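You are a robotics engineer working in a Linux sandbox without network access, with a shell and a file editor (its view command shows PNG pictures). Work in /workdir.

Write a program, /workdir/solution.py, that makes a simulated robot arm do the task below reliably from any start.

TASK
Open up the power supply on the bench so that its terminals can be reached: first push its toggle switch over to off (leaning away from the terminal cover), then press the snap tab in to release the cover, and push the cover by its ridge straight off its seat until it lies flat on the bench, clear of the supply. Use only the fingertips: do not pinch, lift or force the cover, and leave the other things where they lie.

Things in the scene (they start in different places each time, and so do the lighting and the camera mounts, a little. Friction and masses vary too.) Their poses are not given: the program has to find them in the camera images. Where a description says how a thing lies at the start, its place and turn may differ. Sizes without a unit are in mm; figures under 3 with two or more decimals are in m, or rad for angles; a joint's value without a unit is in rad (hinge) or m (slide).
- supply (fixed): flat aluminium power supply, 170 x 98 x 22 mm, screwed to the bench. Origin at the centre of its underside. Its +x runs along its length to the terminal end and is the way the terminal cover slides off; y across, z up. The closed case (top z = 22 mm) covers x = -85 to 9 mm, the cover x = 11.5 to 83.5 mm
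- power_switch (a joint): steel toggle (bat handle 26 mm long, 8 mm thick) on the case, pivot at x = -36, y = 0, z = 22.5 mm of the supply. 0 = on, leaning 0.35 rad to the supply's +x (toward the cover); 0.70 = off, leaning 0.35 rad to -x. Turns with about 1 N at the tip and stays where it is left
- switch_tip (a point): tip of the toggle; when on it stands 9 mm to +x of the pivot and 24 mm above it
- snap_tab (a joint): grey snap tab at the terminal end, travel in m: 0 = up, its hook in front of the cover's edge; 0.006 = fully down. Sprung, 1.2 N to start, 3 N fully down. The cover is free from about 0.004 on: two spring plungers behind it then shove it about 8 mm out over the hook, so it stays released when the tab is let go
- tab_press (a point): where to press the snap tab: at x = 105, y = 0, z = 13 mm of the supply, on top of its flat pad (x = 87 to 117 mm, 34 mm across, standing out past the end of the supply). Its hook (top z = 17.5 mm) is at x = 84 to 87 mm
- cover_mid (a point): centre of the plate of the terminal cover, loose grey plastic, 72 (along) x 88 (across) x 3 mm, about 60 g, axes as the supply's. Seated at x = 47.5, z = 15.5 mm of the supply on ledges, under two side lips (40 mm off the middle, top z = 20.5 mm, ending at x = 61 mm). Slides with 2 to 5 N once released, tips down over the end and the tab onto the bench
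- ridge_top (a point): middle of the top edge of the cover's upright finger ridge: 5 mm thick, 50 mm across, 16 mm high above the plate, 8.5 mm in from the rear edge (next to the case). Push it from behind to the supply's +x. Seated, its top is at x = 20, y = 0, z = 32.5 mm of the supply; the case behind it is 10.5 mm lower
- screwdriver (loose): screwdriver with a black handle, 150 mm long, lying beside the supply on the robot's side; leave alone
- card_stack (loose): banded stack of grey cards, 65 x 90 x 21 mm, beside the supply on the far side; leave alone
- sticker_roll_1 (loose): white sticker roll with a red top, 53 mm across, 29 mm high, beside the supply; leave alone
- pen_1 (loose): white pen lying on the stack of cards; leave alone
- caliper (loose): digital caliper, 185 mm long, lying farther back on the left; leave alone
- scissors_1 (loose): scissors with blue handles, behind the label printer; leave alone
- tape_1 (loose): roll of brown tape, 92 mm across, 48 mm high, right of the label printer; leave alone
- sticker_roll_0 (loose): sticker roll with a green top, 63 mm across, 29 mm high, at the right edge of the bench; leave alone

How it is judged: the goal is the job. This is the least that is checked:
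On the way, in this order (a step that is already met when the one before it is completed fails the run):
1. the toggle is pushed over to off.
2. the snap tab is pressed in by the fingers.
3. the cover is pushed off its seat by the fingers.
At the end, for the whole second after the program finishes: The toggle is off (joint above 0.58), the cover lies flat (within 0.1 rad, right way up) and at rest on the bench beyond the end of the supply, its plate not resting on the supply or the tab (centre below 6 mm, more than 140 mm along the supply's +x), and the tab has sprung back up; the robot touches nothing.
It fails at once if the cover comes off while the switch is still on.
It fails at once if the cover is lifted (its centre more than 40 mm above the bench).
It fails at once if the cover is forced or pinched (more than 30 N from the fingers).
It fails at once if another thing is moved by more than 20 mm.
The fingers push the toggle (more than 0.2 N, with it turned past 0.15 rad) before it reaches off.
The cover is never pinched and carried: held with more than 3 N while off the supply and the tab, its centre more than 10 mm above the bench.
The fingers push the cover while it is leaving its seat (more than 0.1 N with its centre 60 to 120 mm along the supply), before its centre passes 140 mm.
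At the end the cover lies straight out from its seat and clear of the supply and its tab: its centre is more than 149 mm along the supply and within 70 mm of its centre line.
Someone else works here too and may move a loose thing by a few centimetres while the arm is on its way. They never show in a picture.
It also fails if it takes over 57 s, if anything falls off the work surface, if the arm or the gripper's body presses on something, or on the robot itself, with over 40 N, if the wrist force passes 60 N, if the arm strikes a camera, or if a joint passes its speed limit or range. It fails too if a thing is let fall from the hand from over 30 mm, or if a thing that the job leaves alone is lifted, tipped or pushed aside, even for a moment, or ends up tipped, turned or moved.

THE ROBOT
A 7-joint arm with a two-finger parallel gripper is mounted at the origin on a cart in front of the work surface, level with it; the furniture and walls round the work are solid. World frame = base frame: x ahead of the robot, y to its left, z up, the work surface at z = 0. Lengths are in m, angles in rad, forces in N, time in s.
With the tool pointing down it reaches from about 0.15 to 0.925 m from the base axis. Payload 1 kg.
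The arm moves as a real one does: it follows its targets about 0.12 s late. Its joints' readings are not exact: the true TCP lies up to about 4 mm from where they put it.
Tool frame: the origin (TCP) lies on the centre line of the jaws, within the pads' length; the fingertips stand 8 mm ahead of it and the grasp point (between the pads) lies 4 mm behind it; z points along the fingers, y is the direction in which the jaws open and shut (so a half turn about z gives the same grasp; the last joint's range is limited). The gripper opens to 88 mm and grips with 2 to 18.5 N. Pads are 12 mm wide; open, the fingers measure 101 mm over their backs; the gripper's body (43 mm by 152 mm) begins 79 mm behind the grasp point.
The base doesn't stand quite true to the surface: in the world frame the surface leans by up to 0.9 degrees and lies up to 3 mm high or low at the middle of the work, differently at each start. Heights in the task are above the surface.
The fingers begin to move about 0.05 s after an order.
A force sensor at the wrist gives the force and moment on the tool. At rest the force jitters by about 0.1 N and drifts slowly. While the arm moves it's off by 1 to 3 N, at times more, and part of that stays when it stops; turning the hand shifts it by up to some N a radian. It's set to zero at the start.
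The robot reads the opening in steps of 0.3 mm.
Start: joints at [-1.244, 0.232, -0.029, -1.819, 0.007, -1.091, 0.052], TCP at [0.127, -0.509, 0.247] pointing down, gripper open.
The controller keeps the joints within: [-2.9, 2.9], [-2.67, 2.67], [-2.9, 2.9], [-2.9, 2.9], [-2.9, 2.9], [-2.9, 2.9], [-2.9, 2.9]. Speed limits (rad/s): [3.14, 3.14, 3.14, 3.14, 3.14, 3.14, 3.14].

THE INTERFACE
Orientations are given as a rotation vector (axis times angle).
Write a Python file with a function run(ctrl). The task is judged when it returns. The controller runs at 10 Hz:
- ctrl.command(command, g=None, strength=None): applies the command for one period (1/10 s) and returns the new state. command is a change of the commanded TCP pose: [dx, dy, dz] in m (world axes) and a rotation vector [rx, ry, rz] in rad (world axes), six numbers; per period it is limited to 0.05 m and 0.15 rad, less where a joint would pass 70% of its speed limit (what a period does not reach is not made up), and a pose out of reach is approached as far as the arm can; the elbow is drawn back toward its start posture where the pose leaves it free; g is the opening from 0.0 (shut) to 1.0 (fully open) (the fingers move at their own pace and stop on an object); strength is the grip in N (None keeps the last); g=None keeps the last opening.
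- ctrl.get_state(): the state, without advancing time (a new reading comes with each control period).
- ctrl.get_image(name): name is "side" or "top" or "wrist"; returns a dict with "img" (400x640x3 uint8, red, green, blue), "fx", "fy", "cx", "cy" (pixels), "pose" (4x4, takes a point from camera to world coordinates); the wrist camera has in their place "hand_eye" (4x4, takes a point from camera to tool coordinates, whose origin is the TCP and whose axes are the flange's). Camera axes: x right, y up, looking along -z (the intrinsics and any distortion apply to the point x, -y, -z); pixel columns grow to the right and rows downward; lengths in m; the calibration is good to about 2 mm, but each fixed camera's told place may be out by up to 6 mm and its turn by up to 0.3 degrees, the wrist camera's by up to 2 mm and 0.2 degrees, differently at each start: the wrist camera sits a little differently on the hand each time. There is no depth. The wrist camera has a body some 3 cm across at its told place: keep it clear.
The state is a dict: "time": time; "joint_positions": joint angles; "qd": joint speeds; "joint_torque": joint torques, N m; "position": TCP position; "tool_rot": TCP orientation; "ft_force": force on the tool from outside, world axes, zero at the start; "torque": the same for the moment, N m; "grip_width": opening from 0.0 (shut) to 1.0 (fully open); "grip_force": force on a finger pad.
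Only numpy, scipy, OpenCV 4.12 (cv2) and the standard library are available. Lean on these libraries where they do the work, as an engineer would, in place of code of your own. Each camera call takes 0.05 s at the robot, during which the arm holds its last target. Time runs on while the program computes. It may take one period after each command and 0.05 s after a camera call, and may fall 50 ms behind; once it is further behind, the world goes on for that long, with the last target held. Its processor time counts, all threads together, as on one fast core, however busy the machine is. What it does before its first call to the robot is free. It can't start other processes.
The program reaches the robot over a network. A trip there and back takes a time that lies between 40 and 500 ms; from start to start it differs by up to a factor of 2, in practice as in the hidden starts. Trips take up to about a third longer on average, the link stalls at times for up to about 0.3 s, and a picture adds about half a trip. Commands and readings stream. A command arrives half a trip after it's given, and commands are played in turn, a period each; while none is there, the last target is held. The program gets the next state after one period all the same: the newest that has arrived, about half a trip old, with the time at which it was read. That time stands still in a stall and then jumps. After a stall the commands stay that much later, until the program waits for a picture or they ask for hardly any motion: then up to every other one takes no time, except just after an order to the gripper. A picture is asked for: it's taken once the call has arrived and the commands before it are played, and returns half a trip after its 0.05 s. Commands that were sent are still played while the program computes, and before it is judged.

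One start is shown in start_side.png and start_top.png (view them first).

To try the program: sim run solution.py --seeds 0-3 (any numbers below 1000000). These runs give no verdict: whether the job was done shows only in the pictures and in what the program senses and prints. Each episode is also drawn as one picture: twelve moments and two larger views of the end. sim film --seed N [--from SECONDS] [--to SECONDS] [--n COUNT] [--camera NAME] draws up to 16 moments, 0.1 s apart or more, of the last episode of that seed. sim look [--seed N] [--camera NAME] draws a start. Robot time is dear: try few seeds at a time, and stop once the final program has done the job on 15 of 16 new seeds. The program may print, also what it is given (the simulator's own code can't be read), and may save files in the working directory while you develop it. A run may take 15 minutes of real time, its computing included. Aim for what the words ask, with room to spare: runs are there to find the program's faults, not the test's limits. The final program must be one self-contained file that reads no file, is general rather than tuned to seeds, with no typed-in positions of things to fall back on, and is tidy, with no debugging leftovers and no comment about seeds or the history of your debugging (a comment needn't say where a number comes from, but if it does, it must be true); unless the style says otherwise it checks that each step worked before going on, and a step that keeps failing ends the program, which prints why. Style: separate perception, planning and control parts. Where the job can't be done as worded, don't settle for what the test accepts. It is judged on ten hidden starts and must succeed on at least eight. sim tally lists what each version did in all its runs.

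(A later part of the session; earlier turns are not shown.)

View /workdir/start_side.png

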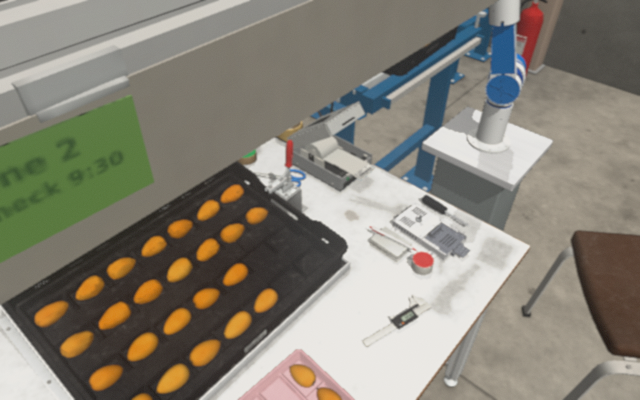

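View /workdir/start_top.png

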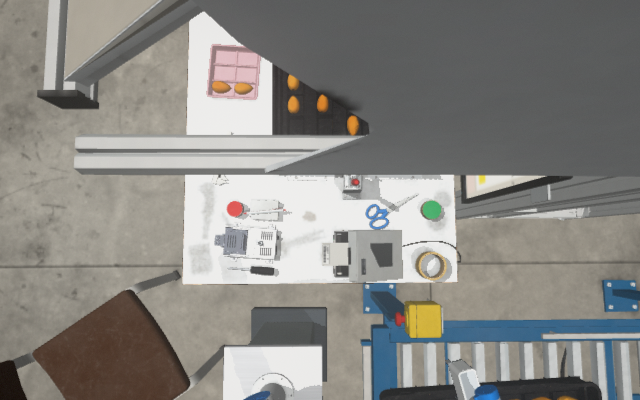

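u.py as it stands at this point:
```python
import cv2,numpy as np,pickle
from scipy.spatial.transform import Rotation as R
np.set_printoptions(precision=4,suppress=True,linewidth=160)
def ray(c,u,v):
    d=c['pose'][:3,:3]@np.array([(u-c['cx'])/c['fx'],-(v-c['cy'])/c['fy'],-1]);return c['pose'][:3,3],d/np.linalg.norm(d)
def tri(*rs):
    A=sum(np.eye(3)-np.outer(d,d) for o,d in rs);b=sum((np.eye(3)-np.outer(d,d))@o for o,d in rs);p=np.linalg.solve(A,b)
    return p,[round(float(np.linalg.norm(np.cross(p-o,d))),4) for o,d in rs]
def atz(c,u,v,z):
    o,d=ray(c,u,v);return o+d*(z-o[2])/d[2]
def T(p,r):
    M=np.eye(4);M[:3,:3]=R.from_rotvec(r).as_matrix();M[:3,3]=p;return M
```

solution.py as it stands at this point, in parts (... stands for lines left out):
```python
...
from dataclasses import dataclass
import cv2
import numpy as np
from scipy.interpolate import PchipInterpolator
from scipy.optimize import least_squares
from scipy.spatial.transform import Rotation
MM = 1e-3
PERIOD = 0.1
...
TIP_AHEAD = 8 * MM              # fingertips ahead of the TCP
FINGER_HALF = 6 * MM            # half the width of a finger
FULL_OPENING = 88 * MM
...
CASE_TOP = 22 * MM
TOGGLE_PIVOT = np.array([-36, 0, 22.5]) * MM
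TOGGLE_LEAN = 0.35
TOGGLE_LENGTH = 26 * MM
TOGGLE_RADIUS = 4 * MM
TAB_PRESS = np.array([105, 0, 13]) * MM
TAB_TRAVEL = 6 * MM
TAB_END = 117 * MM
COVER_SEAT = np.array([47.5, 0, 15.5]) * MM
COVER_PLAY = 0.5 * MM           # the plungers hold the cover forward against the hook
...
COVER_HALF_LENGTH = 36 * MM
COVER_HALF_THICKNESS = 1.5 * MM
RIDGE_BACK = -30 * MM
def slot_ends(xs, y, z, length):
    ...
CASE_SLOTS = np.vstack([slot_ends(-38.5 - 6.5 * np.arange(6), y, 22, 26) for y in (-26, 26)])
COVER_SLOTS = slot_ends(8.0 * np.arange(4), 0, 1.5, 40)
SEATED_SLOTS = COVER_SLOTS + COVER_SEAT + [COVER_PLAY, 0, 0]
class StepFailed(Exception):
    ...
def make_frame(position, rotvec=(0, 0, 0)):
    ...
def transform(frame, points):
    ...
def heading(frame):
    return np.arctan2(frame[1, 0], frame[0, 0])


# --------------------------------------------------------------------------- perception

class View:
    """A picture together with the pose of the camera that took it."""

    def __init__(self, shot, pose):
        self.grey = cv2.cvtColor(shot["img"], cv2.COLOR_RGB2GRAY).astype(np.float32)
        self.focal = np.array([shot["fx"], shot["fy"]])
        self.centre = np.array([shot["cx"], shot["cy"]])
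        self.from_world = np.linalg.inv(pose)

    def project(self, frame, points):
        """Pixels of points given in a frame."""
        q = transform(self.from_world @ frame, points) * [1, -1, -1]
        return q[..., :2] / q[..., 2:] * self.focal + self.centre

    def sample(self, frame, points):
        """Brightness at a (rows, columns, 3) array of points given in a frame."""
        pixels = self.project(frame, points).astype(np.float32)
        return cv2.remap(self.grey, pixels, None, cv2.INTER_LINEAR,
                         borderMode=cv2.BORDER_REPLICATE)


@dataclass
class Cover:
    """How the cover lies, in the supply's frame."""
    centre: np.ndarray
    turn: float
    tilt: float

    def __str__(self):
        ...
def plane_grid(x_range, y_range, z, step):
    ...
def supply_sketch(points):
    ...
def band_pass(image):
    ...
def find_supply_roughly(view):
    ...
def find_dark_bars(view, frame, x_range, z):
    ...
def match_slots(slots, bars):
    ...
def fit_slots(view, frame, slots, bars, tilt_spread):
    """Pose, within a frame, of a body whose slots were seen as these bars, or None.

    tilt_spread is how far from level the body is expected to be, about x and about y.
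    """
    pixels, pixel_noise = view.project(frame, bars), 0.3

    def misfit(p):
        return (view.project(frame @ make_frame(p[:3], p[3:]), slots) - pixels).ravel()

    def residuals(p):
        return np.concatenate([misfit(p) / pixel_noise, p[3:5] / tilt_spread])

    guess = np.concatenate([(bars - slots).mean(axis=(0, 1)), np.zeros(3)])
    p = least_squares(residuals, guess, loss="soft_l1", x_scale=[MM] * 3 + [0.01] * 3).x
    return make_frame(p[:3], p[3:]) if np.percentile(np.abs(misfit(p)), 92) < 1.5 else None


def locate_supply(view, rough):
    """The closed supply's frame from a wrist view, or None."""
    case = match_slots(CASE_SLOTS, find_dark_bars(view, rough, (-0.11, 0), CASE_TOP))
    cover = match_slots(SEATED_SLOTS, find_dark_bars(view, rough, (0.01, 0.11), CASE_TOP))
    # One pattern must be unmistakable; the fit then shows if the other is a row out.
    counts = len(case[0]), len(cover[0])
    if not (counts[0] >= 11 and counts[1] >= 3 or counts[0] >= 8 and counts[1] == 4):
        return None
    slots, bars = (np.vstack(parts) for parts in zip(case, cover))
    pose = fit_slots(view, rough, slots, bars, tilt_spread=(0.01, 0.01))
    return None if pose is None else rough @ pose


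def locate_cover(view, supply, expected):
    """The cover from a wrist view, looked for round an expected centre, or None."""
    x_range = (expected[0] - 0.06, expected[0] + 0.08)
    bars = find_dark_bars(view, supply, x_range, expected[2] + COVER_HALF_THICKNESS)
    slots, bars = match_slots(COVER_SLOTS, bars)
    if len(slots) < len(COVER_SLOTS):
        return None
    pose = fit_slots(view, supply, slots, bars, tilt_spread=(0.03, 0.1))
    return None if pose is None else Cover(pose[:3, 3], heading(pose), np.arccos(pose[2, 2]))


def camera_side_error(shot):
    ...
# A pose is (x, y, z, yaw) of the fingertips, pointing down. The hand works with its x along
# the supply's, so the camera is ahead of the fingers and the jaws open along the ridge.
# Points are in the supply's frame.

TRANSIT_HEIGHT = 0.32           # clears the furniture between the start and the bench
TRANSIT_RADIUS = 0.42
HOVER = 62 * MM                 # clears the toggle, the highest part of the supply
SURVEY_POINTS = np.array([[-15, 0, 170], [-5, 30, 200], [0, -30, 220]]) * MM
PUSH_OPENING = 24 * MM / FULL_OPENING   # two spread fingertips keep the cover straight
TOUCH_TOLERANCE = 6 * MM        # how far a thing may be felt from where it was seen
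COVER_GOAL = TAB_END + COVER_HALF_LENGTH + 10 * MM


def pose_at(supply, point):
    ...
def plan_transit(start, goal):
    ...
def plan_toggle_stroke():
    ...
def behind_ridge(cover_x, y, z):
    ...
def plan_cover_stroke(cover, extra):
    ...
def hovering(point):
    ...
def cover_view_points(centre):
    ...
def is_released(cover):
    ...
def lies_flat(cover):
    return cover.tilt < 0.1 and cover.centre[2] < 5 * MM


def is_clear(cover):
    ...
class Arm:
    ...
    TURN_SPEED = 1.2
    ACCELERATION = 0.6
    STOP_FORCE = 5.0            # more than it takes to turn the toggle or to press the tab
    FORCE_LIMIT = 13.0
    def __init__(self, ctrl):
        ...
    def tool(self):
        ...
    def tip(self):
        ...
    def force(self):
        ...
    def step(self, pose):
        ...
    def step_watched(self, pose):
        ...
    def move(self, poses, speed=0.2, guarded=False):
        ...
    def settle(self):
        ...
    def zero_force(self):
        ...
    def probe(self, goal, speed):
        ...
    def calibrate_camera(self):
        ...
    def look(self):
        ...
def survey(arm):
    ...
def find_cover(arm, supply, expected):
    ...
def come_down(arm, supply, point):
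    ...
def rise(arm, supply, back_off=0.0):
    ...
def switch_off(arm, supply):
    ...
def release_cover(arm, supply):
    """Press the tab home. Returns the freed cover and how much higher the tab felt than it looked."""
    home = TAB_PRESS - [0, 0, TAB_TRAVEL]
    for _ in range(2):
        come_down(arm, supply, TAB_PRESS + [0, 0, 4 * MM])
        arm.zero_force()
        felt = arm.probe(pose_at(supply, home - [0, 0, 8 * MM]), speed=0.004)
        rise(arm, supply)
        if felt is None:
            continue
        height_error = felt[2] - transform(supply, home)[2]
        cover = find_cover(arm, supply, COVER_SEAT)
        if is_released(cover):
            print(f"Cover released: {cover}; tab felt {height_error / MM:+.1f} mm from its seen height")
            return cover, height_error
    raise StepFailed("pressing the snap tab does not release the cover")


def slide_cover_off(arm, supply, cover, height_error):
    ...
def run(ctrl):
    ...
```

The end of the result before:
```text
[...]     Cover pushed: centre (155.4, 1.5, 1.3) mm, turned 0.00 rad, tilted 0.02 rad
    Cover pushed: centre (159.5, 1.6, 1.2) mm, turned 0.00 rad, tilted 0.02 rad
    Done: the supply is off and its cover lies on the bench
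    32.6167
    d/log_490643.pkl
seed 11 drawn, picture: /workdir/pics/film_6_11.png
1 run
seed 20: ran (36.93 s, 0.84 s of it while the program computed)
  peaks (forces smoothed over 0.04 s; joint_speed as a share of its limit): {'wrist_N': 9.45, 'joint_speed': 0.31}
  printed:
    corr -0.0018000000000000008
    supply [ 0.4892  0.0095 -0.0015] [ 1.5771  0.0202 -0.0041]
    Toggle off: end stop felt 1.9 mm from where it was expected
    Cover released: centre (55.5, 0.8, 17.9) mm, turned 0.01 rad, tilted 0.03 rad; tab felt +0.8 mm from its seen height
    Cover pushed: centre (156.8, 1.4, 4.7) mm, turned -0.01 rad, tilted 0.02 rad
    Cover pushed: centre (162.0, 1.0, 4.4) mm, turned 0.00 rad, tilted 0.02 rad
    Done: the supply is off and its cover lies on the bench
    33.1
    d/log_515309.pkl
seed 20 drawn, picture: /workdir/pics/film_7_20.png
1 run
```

```bash
cd /workdir; cat > a4.py <<'E'
from u import *
import sys
src=open('solution.py').read()
src=src.replace('    return make_frame(p[:3], p[3:]) if','    print("   ",len(slots),np.percentile(np.abs(misfit(p)),[50,92,100]))\n    return make_frame(p[:3], p[3:]) if')
rows=[]
for n in sys.argv[1:]:
    L=pickle.load(open(f'd/log_{n}.pkl','rb'));print(n,len(L['im']))
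    for sp in ('0.01, 0.01','0.004, 0.004'):
        exec(src.replace('(0.01, 0.01)',f'({sp})'))
        V=lambda i:View(i,T(i['state']['position'],i['state']['tool_rot'])@L['corr']@i['hand_eye'])
        r=find_supply_roughly(View(L['im'][0],L['im'][0]['pose']));f=locate_supply(V(L['im'][2]),r)
        print(f[:3,3],R.from_matrix(f[:3,:3]).as_euler('ZYX'),locate_cover(V(L['im'][-2]),f,[.163,0,.0015]))
    rows.append(np.hstack([L['im'][k]['img'][:,80:560,::-1] for k in (2,3,-2,-1)]))
cv2.imwrite('d/m.png',np.vstack(rows))
E
python3 a4.py 503662 509314 490643 515309
```

View /workdir/d/m.png

```text
503662 7
    16 [0.1334 0.5894 1.3054]
    4 [0.0643 0.1705 0.187 ]
[0.5466 0.0441 0.0013] [ 1.209  -0.0127 -0.0045] centre (159.9, 1.2, 1.9) mm, turned 0.00 rad, tilted 0.01 rad
    16 [0.1193 0.617  1.4338]
    4 [0.0303 0.1539 0.1778]
[0.5465 0.044  0.0009] [ 1.2089 -0.0042 -0.0026] centre (160.2, 1.3, 4.1) mm, turned -0.00 rad, tilted 0.01 rad
509314 7
    16 [0.1323 0.5682 0.7113]
    4 [0.1424 0.7354 0.8104]
[ 0.4906  0.0778 -0.0004] [1.4487 0.0016 0.0034] centre (161.4, 1.2, 0.9) mm, turned 0.00 rad, tilted 0.04 rad
    16 [0.1364 0.5664 0.7079]
    4 [0.1442 0.4461 0.514 ]
[ 0.4906  0.0778 -0.0004] [1.4489 0.0005 0.0017] centre (161.6, 1.1, 1.2) mm, turned 0.00 rad, tilted 0.03 rad
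490643 7
    16 [0.1428 0.6305 0.9243]
    4 [0.114  0.5353 0.8135]
[ 0.5362  0.0474 -0.0046] [ 1.1541 -0.0008 -0.0102] centre (159.5, 1.6, 1.2) mm, turned 0.00 rad, tilted 0.02 rad
    16 [0.1446 0.6258 0.8932]
    4 [0.0899 0.4059 0.4383]
[ 0.5361  0.0475 -0.0047] [ 1.1535  0.     -0.0059] centre (159.5, 1.6, 1.5) mm, turned 0.00 rad, tilted 0.02 rad
515309 7
    16 [0.1131 0.5877 1.0353]
    4 [0.1243 0.5131 1.1417]
[ 0.4892  0.0095 -0.0015] [ 1.5771  0.0202 -0.0041] centre (162.0, 1.0, 4.4) mm, turned 0.00 rad, tilted 0.02 rad
    16 [0.1446 0.6368 1.1062]
    4 [0.0637 0.2374 0.3416]
[ 0.4891  0.0097 -0.0011] [ 1.5772  0.0106 -0.0022] centre (161.9, 0.9, 2.2) mm, turned 0.01 rad, tilted 0.03 rad
```

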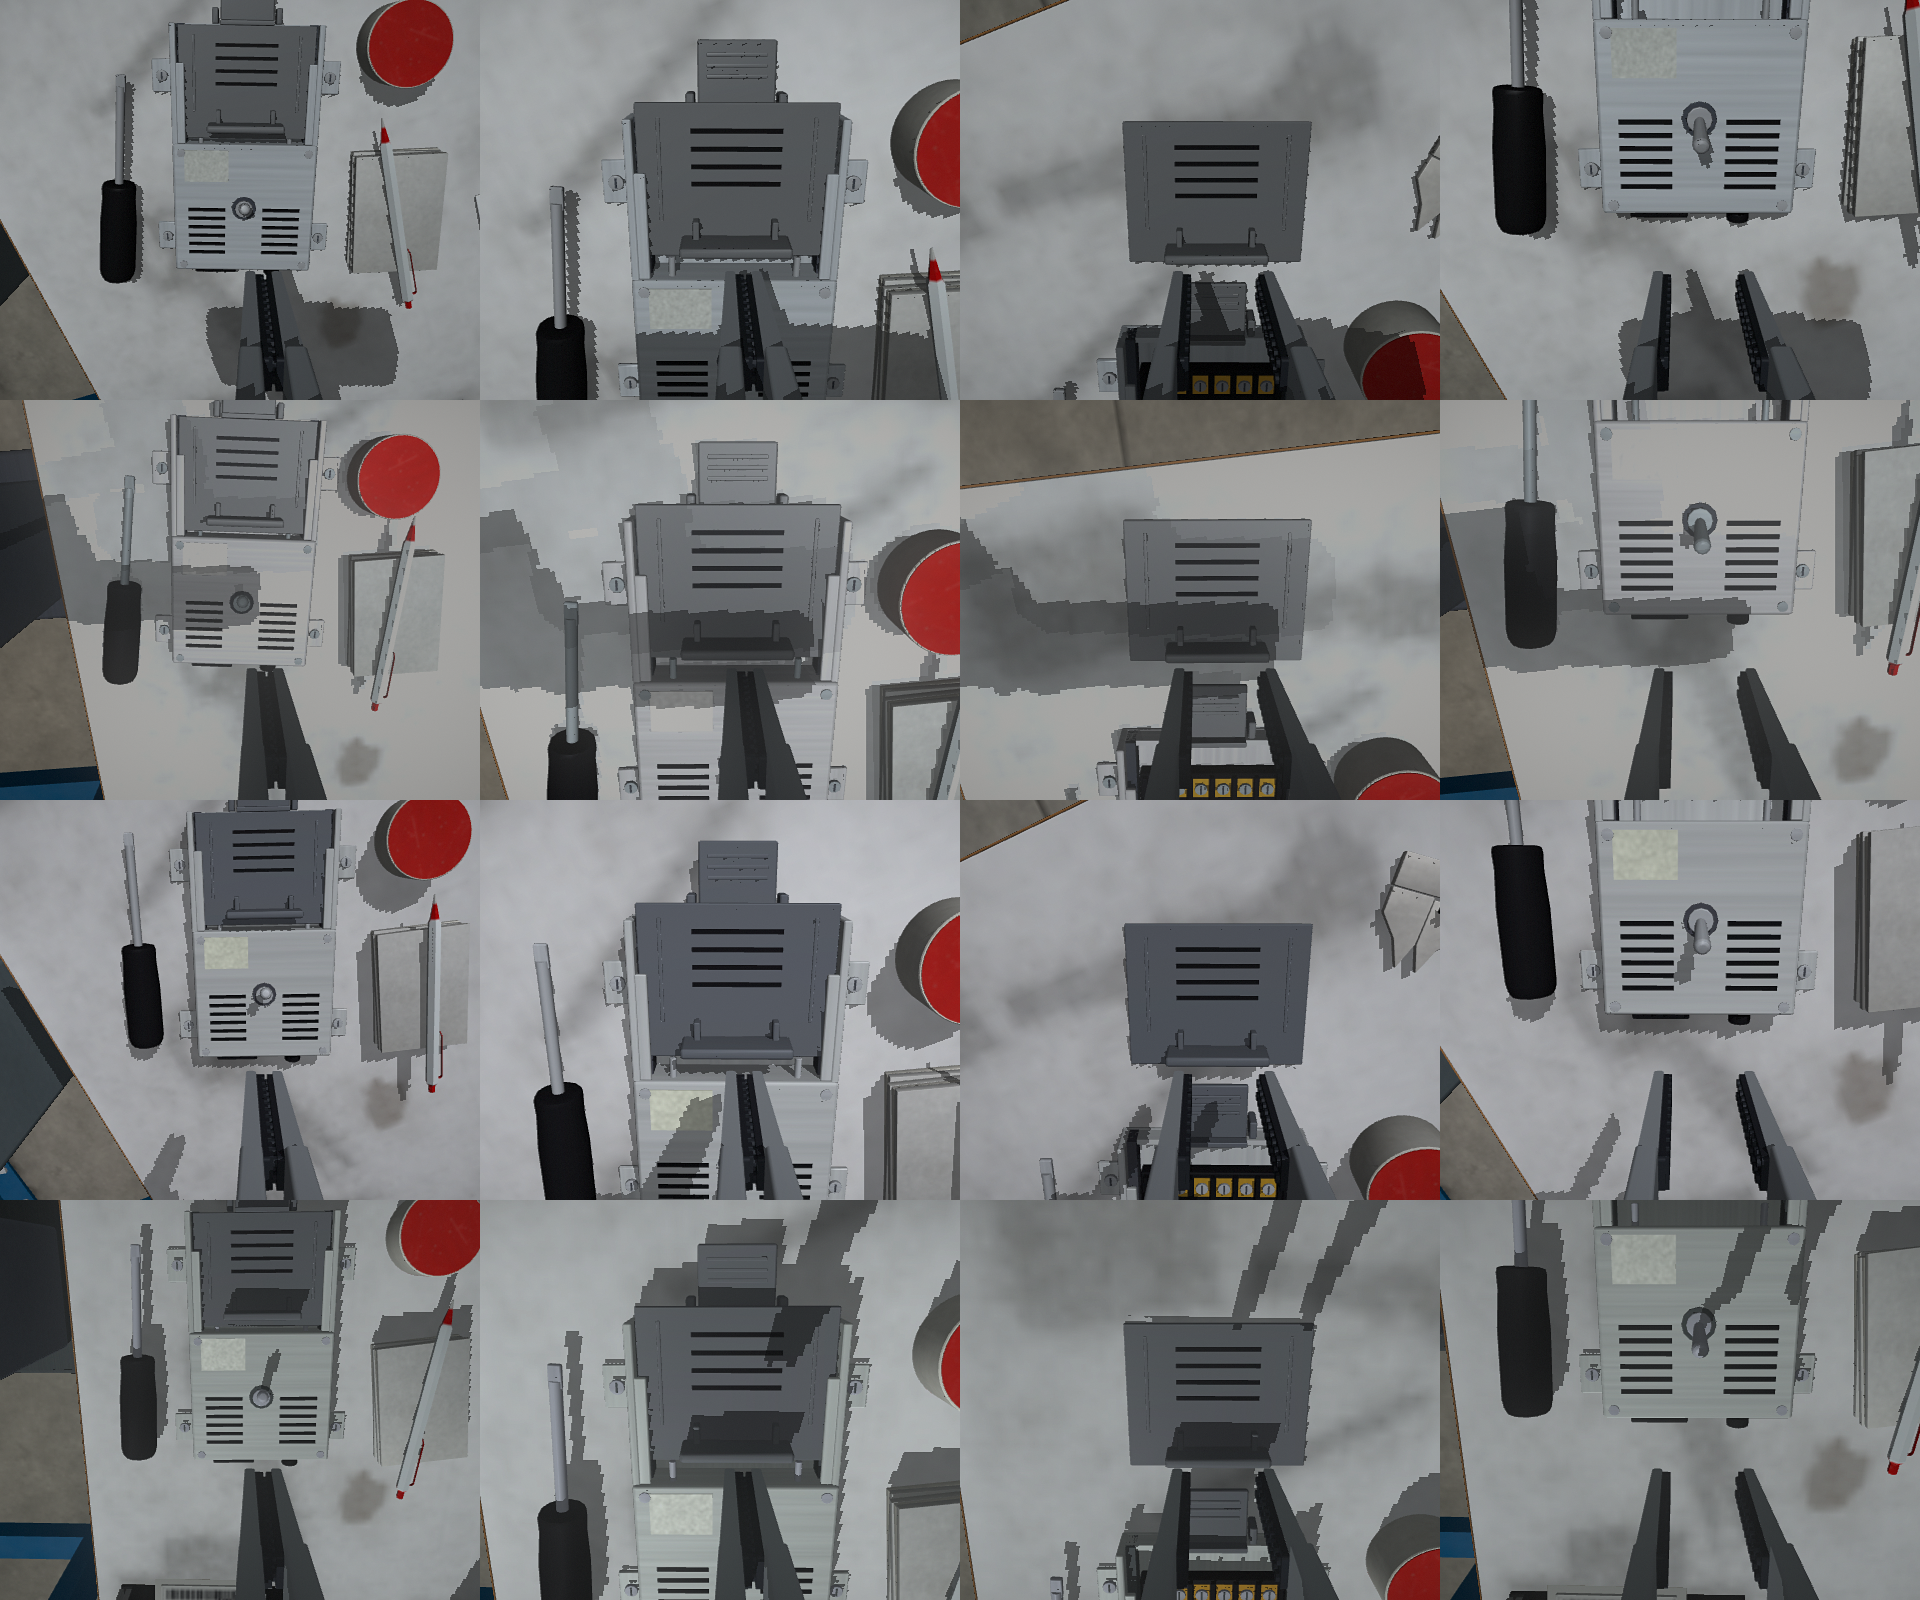

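```bash
cd /workdir; python3 - <<'E'
s=open('solution.py').read()
def rep(a,b):
    global s
    assert a in s,a
    s=s.replace(a,b)
rep("    tilt: float\n","    tilt: float\n    rear_height: float\n")
rep("    return None if pose is None else Cover(pose[:3, 3], heading(pose), np.arccos(pose[2, 2]))\n",
"""    if pose is None:
        return None
    rear = transform(pose, [-COVER_HALF_LENGTH, 0, 0])
    return Cover(pose[:3, 3], heading(pose), np.arccos(pose[2, 2]), rear[2])
""")
rep("    return cover.tilt < 0.1 and cover.centre[2] < 5 * MM",
'''    """Level, with the rear edge nearer to resting on the bench than on the tab."""
    return cover.tilt < 0.1 and cover.rear_height < COVER_HALF_THICKNESS + TAB_PRESS[2] / 2''')
rep("(0.01, 0.01)","(0.007, 0.007)")
rep("[[-15, 0, 170],","[[-12, 0, 170],")
rep('''"""Press the tab home. Returns the freed cover and how much higher the tab felt than it looked."""''','''"""Press the tab home. Returns the freed cover and the tab's felt less its seen height."""''')
rep('''{cover}; tab felt {height_error / MM:+.1f} mm from its seen height")''','''{cover}; height error {height_error / MM:+.1f} mm")''')
open('solution.py','w').write(s)
E
awk 'length>100' solution.py; sed -n '195,$p' solution.py; sim run solution.py --seeds 10;  sim run solution.py --seeds 1
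```

```text

def fit_slots(view, frame, slots, bars, tilt_spread):
    """Pose, within a frame, of a body whose slots were seen as these bars, or None.

    tilt_spread is how far from level the body is expected to be, about x and about y.
    """
    pixels, pixel_noise = view.project(frame, bars), 0.3

    def misfit(p):
        return (view.project(frame @ make_frame(p[:3], p[3:]), slots) - pixels).ravel()

    def residuals(p):
        return np.concatenate([misfit(p) / pixel_noise, p[3:5] / tilt_spread])

    guess = np.concatenate([(bars - slots).mean(axis=(0, 1)), np.zeros(3)])
    p = least_squares(residuals, guess, loss="soft_l1", x_scale=[MM] * 3 + [0.01] * 3).x
    return make_frame(p[:3], p[3:]) if np.percentile(np.abs(misfit(p)), 92) < 1.5 else None


def locate_supply(view, rough):
    """The closed supply's frame from a wrist view, or None."""
    case = match_slots(CASE_SLOTS, find_dark_bars(view, rough, (-0.11, 0), CASE_TOP))
    cover = match_slots(SEATED_SLOTS, find_dark_bars(view, rough, (0.01, 0.11), CASE_TOP))
    # One pattern must be unmistakable; the fit then shows if the other is a row out.
    counts = len(case[0]), len(cover[0])
    if not (counts[0] >= 11 and counts[1] >= 3 or counts[0] >= 8 and counts[1] == 4):
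        return None
    slots, bars = (np.vstack(parts) for parts in zip(case, cover))
    pose = fit_slots(view, rough, slots, bars, tilt_spread=(0.007, 0.007))
    return None if pose is None else rough @ pose


def locate_cover(view, supply, expected):
    """The cover from a wrist view, looked for round an expected centre, or None."""
    x_range = (expected[0] - 0.06, expected[0] + 0.08)
    bars = find_dark_bars(view, supply, x_range, expected[2] + COVER_HALF_THICKNESS)
    slots, bars = match_slots(COVER_SLOTS, bars)
    if len(slots) < len(COVER_SLOTS):
        return None
    pose = fit_slots(view, supply, slots, bars, tilt_spread=(0.03, 0.1))
    if pose is None:
        return None
    rear = transform(pose, [-COVER_HALF_LENGTH, 0, 0])
    return Cover(pose[:3, 3], heading(pose), np.arccos(pose[2, 2]), rear[2])


def camera_side_error(shot):
    """How far along tool y the shut fingers' black pads appear from where they really are."""
    y, z = np.meshgrid(np.linspace(-8, 8, 161) * MM, np.arange(-18, 0) * MM)
    front = np.stack([np.full_like(y, FINGER_HALF), y, z], axis=-1)
    profile = View(shot, shot["hand_eye"]).sample(np.eye(4), front).mean(axis=0)
    darkest = np.argsort(profile)[:55]          # the two pads together are 5.5 mm thick
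    return np.median(y[0, darkest])


# ----------------------------------------------------------------------------- planning
# A pose is (x, y, z, yaw) of the fingertips, pointing down. The hand works with its x along
# the supply's, so the camera is ahead of the fingers and the jaws open along the ridge.
# Points are in the supply's frame.

TRANSIT_HEIGHT = 0.32           # clears the furniture between the start and the bench
TRANSIT_RADIUS = 0.42
HOVER = 62 * MM                 # clears the toggle, the highest part of the supply
SURVEY_POINTS = np.array([[-12, 0, 170], [-5, 30, 200], [0, -30, 220]]) * MM
PUSH_OPENING = 24 * MM / FULL_OPENING   # two spread fingertips keep the cover straight
TOUCH_TOLERANCE = 6 * MM        # how far a thing may be felt from where it was seen
COVER_GOAL = TAB_END + COVER_HALF_LENGTH + 10 * MM


def pose_at(supply, point):
    return np.append(transform(supply, point), heading(supply))


def plan_transit(start, goal):
    """Rise, swing round the base at a small radius, and come down on the goal."""
    bearings = np.linspace(np.arctan2(start[1], start[0]), np.arctan2(goal[1], goal[0]), 5)
    yaws = np.linspace(start[3], goal[3], 7)[1:-1]
    swing = [[TRANSIT_RADIUS * np.cos(b), TRANSIT_RADIUS * np.sin(b), TRANSIT_HEIGHT, yaw]
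             for b, yaw in zip(bearings, yaws)]
    return swing + [goal]


def plan_toggle_stroke():
    """Fingertip points just in front of the toggle when on, and against it when fully off."""
    rise = 17 * MM
    start = TOGGLE_LENGTH * np.sin(TOGGLE_LEAN) + TOGGLE_RADIUS + 8 * MM
    stop = TOGGLE_RADIUS / np.cos(TOGGLE_LEAN) - rise * np.tan(TOGGLE_LEAN)
    return [TOGGLE_PIVOT + [x + FINGER_HALF, 0, rise] for x in (start, stop)]


def behind_ridge(cover_x, y, z):
    """The fingertip point that touches the ridge when the cover's centre is at cover_x."""
    return np.array([cover_x + RIDGE_BACK - FINGER_HALF, y, z])


def plan_cover_stroke(cover, extra):
    """Fingertip points of the next push on the ridge, and where it should leave the cover."""
    x, y, _ = cover.centre
    if lies_flat(cover):
        # On the bench the ridge stands only a little higher than the tab.
        end = COVER_GOAL
        stations = np.array([x - 10 * MM, end + extra])
        heights = np.full(2, TAB_PRESS[2] + 1.5 * MM)
    else:
        # Stay above the case and the plate, then follow the ridge down as the cover tips.
        end = TAB_END + COVER_HALF_LENGTH + 7 * MM
        stations = np.linspace(x - 8 * MM, end + extra, 12)
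        heights = np.interp(stations, [132 * MM, 154 * MM], [27 * MM, 21.5 * MM])
    points = [behind_ridge(s, y, z) for s, z in zip(stations, heights)]
    return points, np.array([end, y, COVER_HALF_THICKNESS])


def hovering(point):
    return np.array([point[0], point[1], HOVER])


def cover_view_points(centre):
    """Fingertip points from which the cover's slots are seen clear of the fingers."""
    return hovering(centre) + np.array([[-15, 0, 0], [-30, 15, 25], [-5, -15, 45]]) * MM


def is_released(cover):
    return cover.centre[0] > COVER_SEAT[0] + 4 * MM


def lies_flat(cover):
    """Level, with the rear edge nearer to resting on the bench than on the tab."""
    return cover.tilt < 0.1 and cover.rear_height < COVER_HALF_THICKNESS + TAB_PRESS[2] / 2


def is_clear(cover):
    return lies_flat(cover) and cover.centre[0] > COVER_GOAL - 6 * MM


# ------------------------------------------------------------------------------ control

class Arm:
    """Fingertip motion with the hand pointing down, watched by the wrist force."""

    TURN_SPEED = 1.2
    ACCELERATION = 0.6
    STOP_FORCE = 5.0            # more than it takes to turn the toggle or to press the tab
    FORCE_LIMIT = 13.0

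    def __init__(self, ctrl):
        self.ctrl = ctrl
        self.state = ctrl.get_state()
        self.target = np.append(self.tip, heading(self.tool))
        self.opening = 1.0
        self.force_zero = self.state["ft_force"]
        self.camera_correction = np.eye(4)

    @property
    def tool(self):
        return make_frame(self.state["position"], self.state["tool_rot"])

    @property
    def tip(self):
        return transform(self.tool, [0, 0, TIP_AHEAD])

    @property
    def force(self):
        return self.state["ft_force"] - self.force_zero

    def step(self, pose):
        """Command one period; says whether a fresh reading came back."""
        dx, dy, dz, turn = pose - self.target
        before = self.state["time"]
        self.state = self.ctrl.command([dx, dy, dz, 0, 0, turn], g=self.opening)
        self.target = np.array(pose)
        return self.state["time"] > before

    def step_watched(self, pose):
        """Command one period, then hold still for as long as the link is stalled."""
        while not self.step(pose):
            pass

    def move(self, poses, speed=0.2, guarded=False):
        """Go smoothly through poses. A guarded move gives up if it meets too much force."""
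        poses = np.vstack([self.target, poses])
        legs = np.diff(poses, axis=0)
        seconds = np.maximum(np.linalg.norm(legs[:, :3], axis=1) / speed,
                             np.abs(legs[:, 3]) / self.TURN_SPEED) + 1e-6
        path = PchipInterpolator(np.append(0, np.cumsum(seconds)), poses)
        ramp = max(speed / self.ACCELERATION, 2 * PERIOD)
        pace = np.convolve(*(np.ones(int(np.ceil(t / PERIOD))) for t in (seconds.sum(), ramp)))
        for pose in path(np.cumsum(pace) / pace.sum() * seconds.sum()):
            if not guarded:
                self.step(pose)
                continue
            self.step_watched(pose)
            if np.linalg.norm(self.force) > self.FORCE_LIMIT:
                raise StepFailed(f"the fingers met {np.linalg.norm(self.force):.0f} N")

    def settle(self):
        """Wait until the arm has caught up with its target and stands still."""
        for _ in range(15):
            self.step(self.target)
            arrived = np.linalg.norm(self.tip - self.target[:3]) < 1 * MM
            if arrived and np.abs(self.state["qd"]).max() < 0.02:
                return

    def zero_force(self):
        self.settle()
        readings = []
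        for _ in range(3):
            self.step(self.target)
            readings.append(self.state["ft_force"])
        self.force_zero = np.mean(readings, axis=0)

    def probe(self, goal, speed):
        """Creep toward a pose until a stop is felt; the fingertip's place then, or None."""
        way = (goal - self.target)[:3]
        distance = np.linalg.norm(way)
        creep = np.linspace(self.target, goal, int(distance / speed / PERIOD) + 2)[1:]
        for pose in list(creep) + [goal] * 4:
            self.step_watched(pose)
            if -self.force @ way / distance > self.STOP_FORCE:
                return self.tip
        return None

    def calibrate_camera(self):
        """With the fingers shut, line the wrist camera up with them sideways."""
        error = camera_side_error(self.ctrl.get_image("wrist"))
        self.camera_correction = make_frame([0, -error, 0])

    def look(self):
        self.settle()
        shot = self.ctrl.get_image("wrist")
        self.state = self.ctrl.get_state()
        return View(shot, self.tool @ self.camera_correction @ shot["hand_eye"])


# ------------------------------------------------------------------------------ the job

def survey(arm):
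    """Find the supply, bring the hand over it, and return its frame."""
    for _ in range(3):
        shot = arm.ctrl.get_image("top")
        rough = find_supply_roughly(View(shot, shot["pose"]))
        if rough is not None:
            break
    else:
        raise StepFailed("the top camera does not show the supply")
    arm.opening = 0.0
    arm.move(plan_transit(arm.target, pose_at(rough, SURVEY_POINTS[0])), speed=0.35)
    arm.calibrate_camera()
    for point in SURVEY_POINTS:
        arm.move(pose_at(rough, point))
        supply = locate_supply(arm.look(), rough)
        if supply is not None:
            return supply
    raise StepFailed("the wrist camera cannot make out the supply's vent slots")


def find_cover(arm, supply, expected):
    for point in cover_view_points(expected):
        arm.move(pose_at(supply, point))
        cover = locate_cover(arm.look(), supply, expected)
        if cover is not None:
            return cover
    raise StepFailed("the wrist camera cannot find the cover")


def come_down(arm, supply, point):
    """From hover height, bring the fingertips over a point and straight down to it."""
    arm.move(pose_at(supply, hovering(point)))
    arm.move(pose_at(supply, point), speed=0.06, guarded=True)


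def rise(arm, supply, back_off=0.0):
    """Take the fingertips up to hover height, first easing them off along the supply's x."""
    point = transform(np.linalg.inv(supply), arm.target[:3]) + [back_off, 0, 0]
    arm.move([pose_at(supply, point), pose_at(supply, hovering(point))], speed=0.08)


def switch_off(arm, supply):
    """Push the toggle until its end stop is felt where the off position should be."""
    start, stop = plan_toggle_stroke()
    for _ in range(2):
        come_down(arm, supply, start)
        arm.zero_force()
        felt = arm.probe(pose_at(supply, stop + [4 * MM, 0, 0]), speed=0.015)
        if felt is None:
            felt = arm.probe(pose_at(supply, stop - [10 * MM, 0, 0]), speed=0.005)
        rise(arm, supply, back_off=8 * MM)
        miss = np.inf if felt is None else np.linalg.norm(felt - transform(supply, stop))
        if miss < TOUCH_TOLERANCE:
            print(f"Toggle off: end stop felt {miss / MM:.1f} mm from where it was expected")
            return
    raise StepFailed("the toggle's end stop is not felt at the off position")


def release_cover(arm, supply):
    """Press the tab home. Returns the freed cover and the tab's felt less its seen height."""
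    home = TAB_PRESS - [0, 0, TAB_TRAVEL]
    for _ in range(2):
        come_down(arm, supply, TAB_PRESS + [0, 0, 4 * MM])
        arm.zero_force()
        felt = arm.probe(pose_at(supply, home - [0, 0, 8 * MM]), speed=0.004)
        rise(arm, supply)
        if felt is None:
            continue
        height_error = felt[2] - transform(supply, home)[2]
        cover = find_cover(arm, supply, COVER_SEAT)
        if is_released(cover):
            print(f"Cover released: {cover}; height error {height_error / MM:+.1f} mm")
            return cover, height_error
    raise StepFailed("pressing the snap tab does not release the cover")


def slide_cover_off(arm, supply, cover, height_error):
    """Push the ridge, look, and push again until the cover lies flat and clear of the tab."""
    touched = supply @ make_frame([0, 0, height_error])
    arm.opening = PUSH_OPENING
    for extra in (0, 0, 3 * MM, 6 * MM):        # two pushes are usual; later ones go farther
        points, expected = plan_cover_stroke(cover, extra)
        come_down(arm, touched, points[0])
        arm.move([pose_at(touched, p) for p in points[1:]], speed=0.03, guarded=True)
        arm.settle()
        rise(arm, touched, back_off=-4 * MM)
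        cover = find_cover(arm, supply, expected)
        print(f"Cover pushed: {cover}")
        if is_clear(cover):
            return
    raise StepFailed("the cover does not come to lie flat and clear of the tab")


def run(ctrl):
    cv2.setNumThreads(1)
    arm = Arm(ctrl)
    try:
        supply = survey(arm)
        switch_off(arm, supply)
        cover, height_error = release_cover(arm, supply)
        slide_cover_off(arm, supply, cover, height_error)
        print("Done: the supply is off and its cover lies on the bench")
    except StepFailed as failure:
        print(f"Stopped: {failure}")
        arm.move(arm.target + [0, 0, 0.05, 0], speed=0.08)
seed 10: ran (33.18 s, 0.59 s of it while the program computed)
  peaks (forces smoothed over 0.04 s; joint_speed as a share of its limit): {'wrist_N': 9.48, 'joint_speed': 0.31}
  printed:
    Toggle off: end stop felt 0.3 mm from where it was expected
    Cover released: centre (55.7, 0.5, 17.9) mm, turned 0.01 rad, tilted 0.03 rad; height error +1.5 mm
    Cover pushed: centre (156.7, 0.5, 2.3) mm, turned 0.00 rad, tilted 0.03 rad
    Cover pushed: centre (160.2, 0.5, 2.6) mm, turned 0.01 rad, tilted 0.04 rad
    Done: the supply is off and its cover lies on the bench
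seed 10 drawn, picture: /workdir/pics/film_8_10.png
1 run
seed 1: ran (36.02 s, 0.5 s of it while the program computed)
  peaks (forces smoothed over 0.04 s; joint_speed as a share of its limit): {'wrist_N': 10.46, 'joint_speed': 0.33}
  printed:
    Toggle off: end stop felt 1.1 mm from where it was expected
    Cover released: centre (55.6, 0.4, 18.3) mm, turned -0.00 rad, tilted 0.03 rad; height error +1.4 mm
    Cover pushed: centre (155.7, 1.1, 2.7) mm, turned -0.01 rad, tilted 0.04 rad
    Cover pushed: centre (160.7, 0.9, 3.5) mm, turned 0.01 rad, tilted 0.03 rad
    Done: the supply is off and its cover lies on the bench
seed 1 drawn, picture: /workdir/pics/film_9_1.png
1 run
```

View /workdir/pics/film_8_10.png

```bash
cd /workdir; f=$(sim film --seed 10 --from 20 --to 31 --n 16 --camera wrist | grep -o '/workdir.*png'); cp $f d/m.png
```

View /workdir/d/m.png

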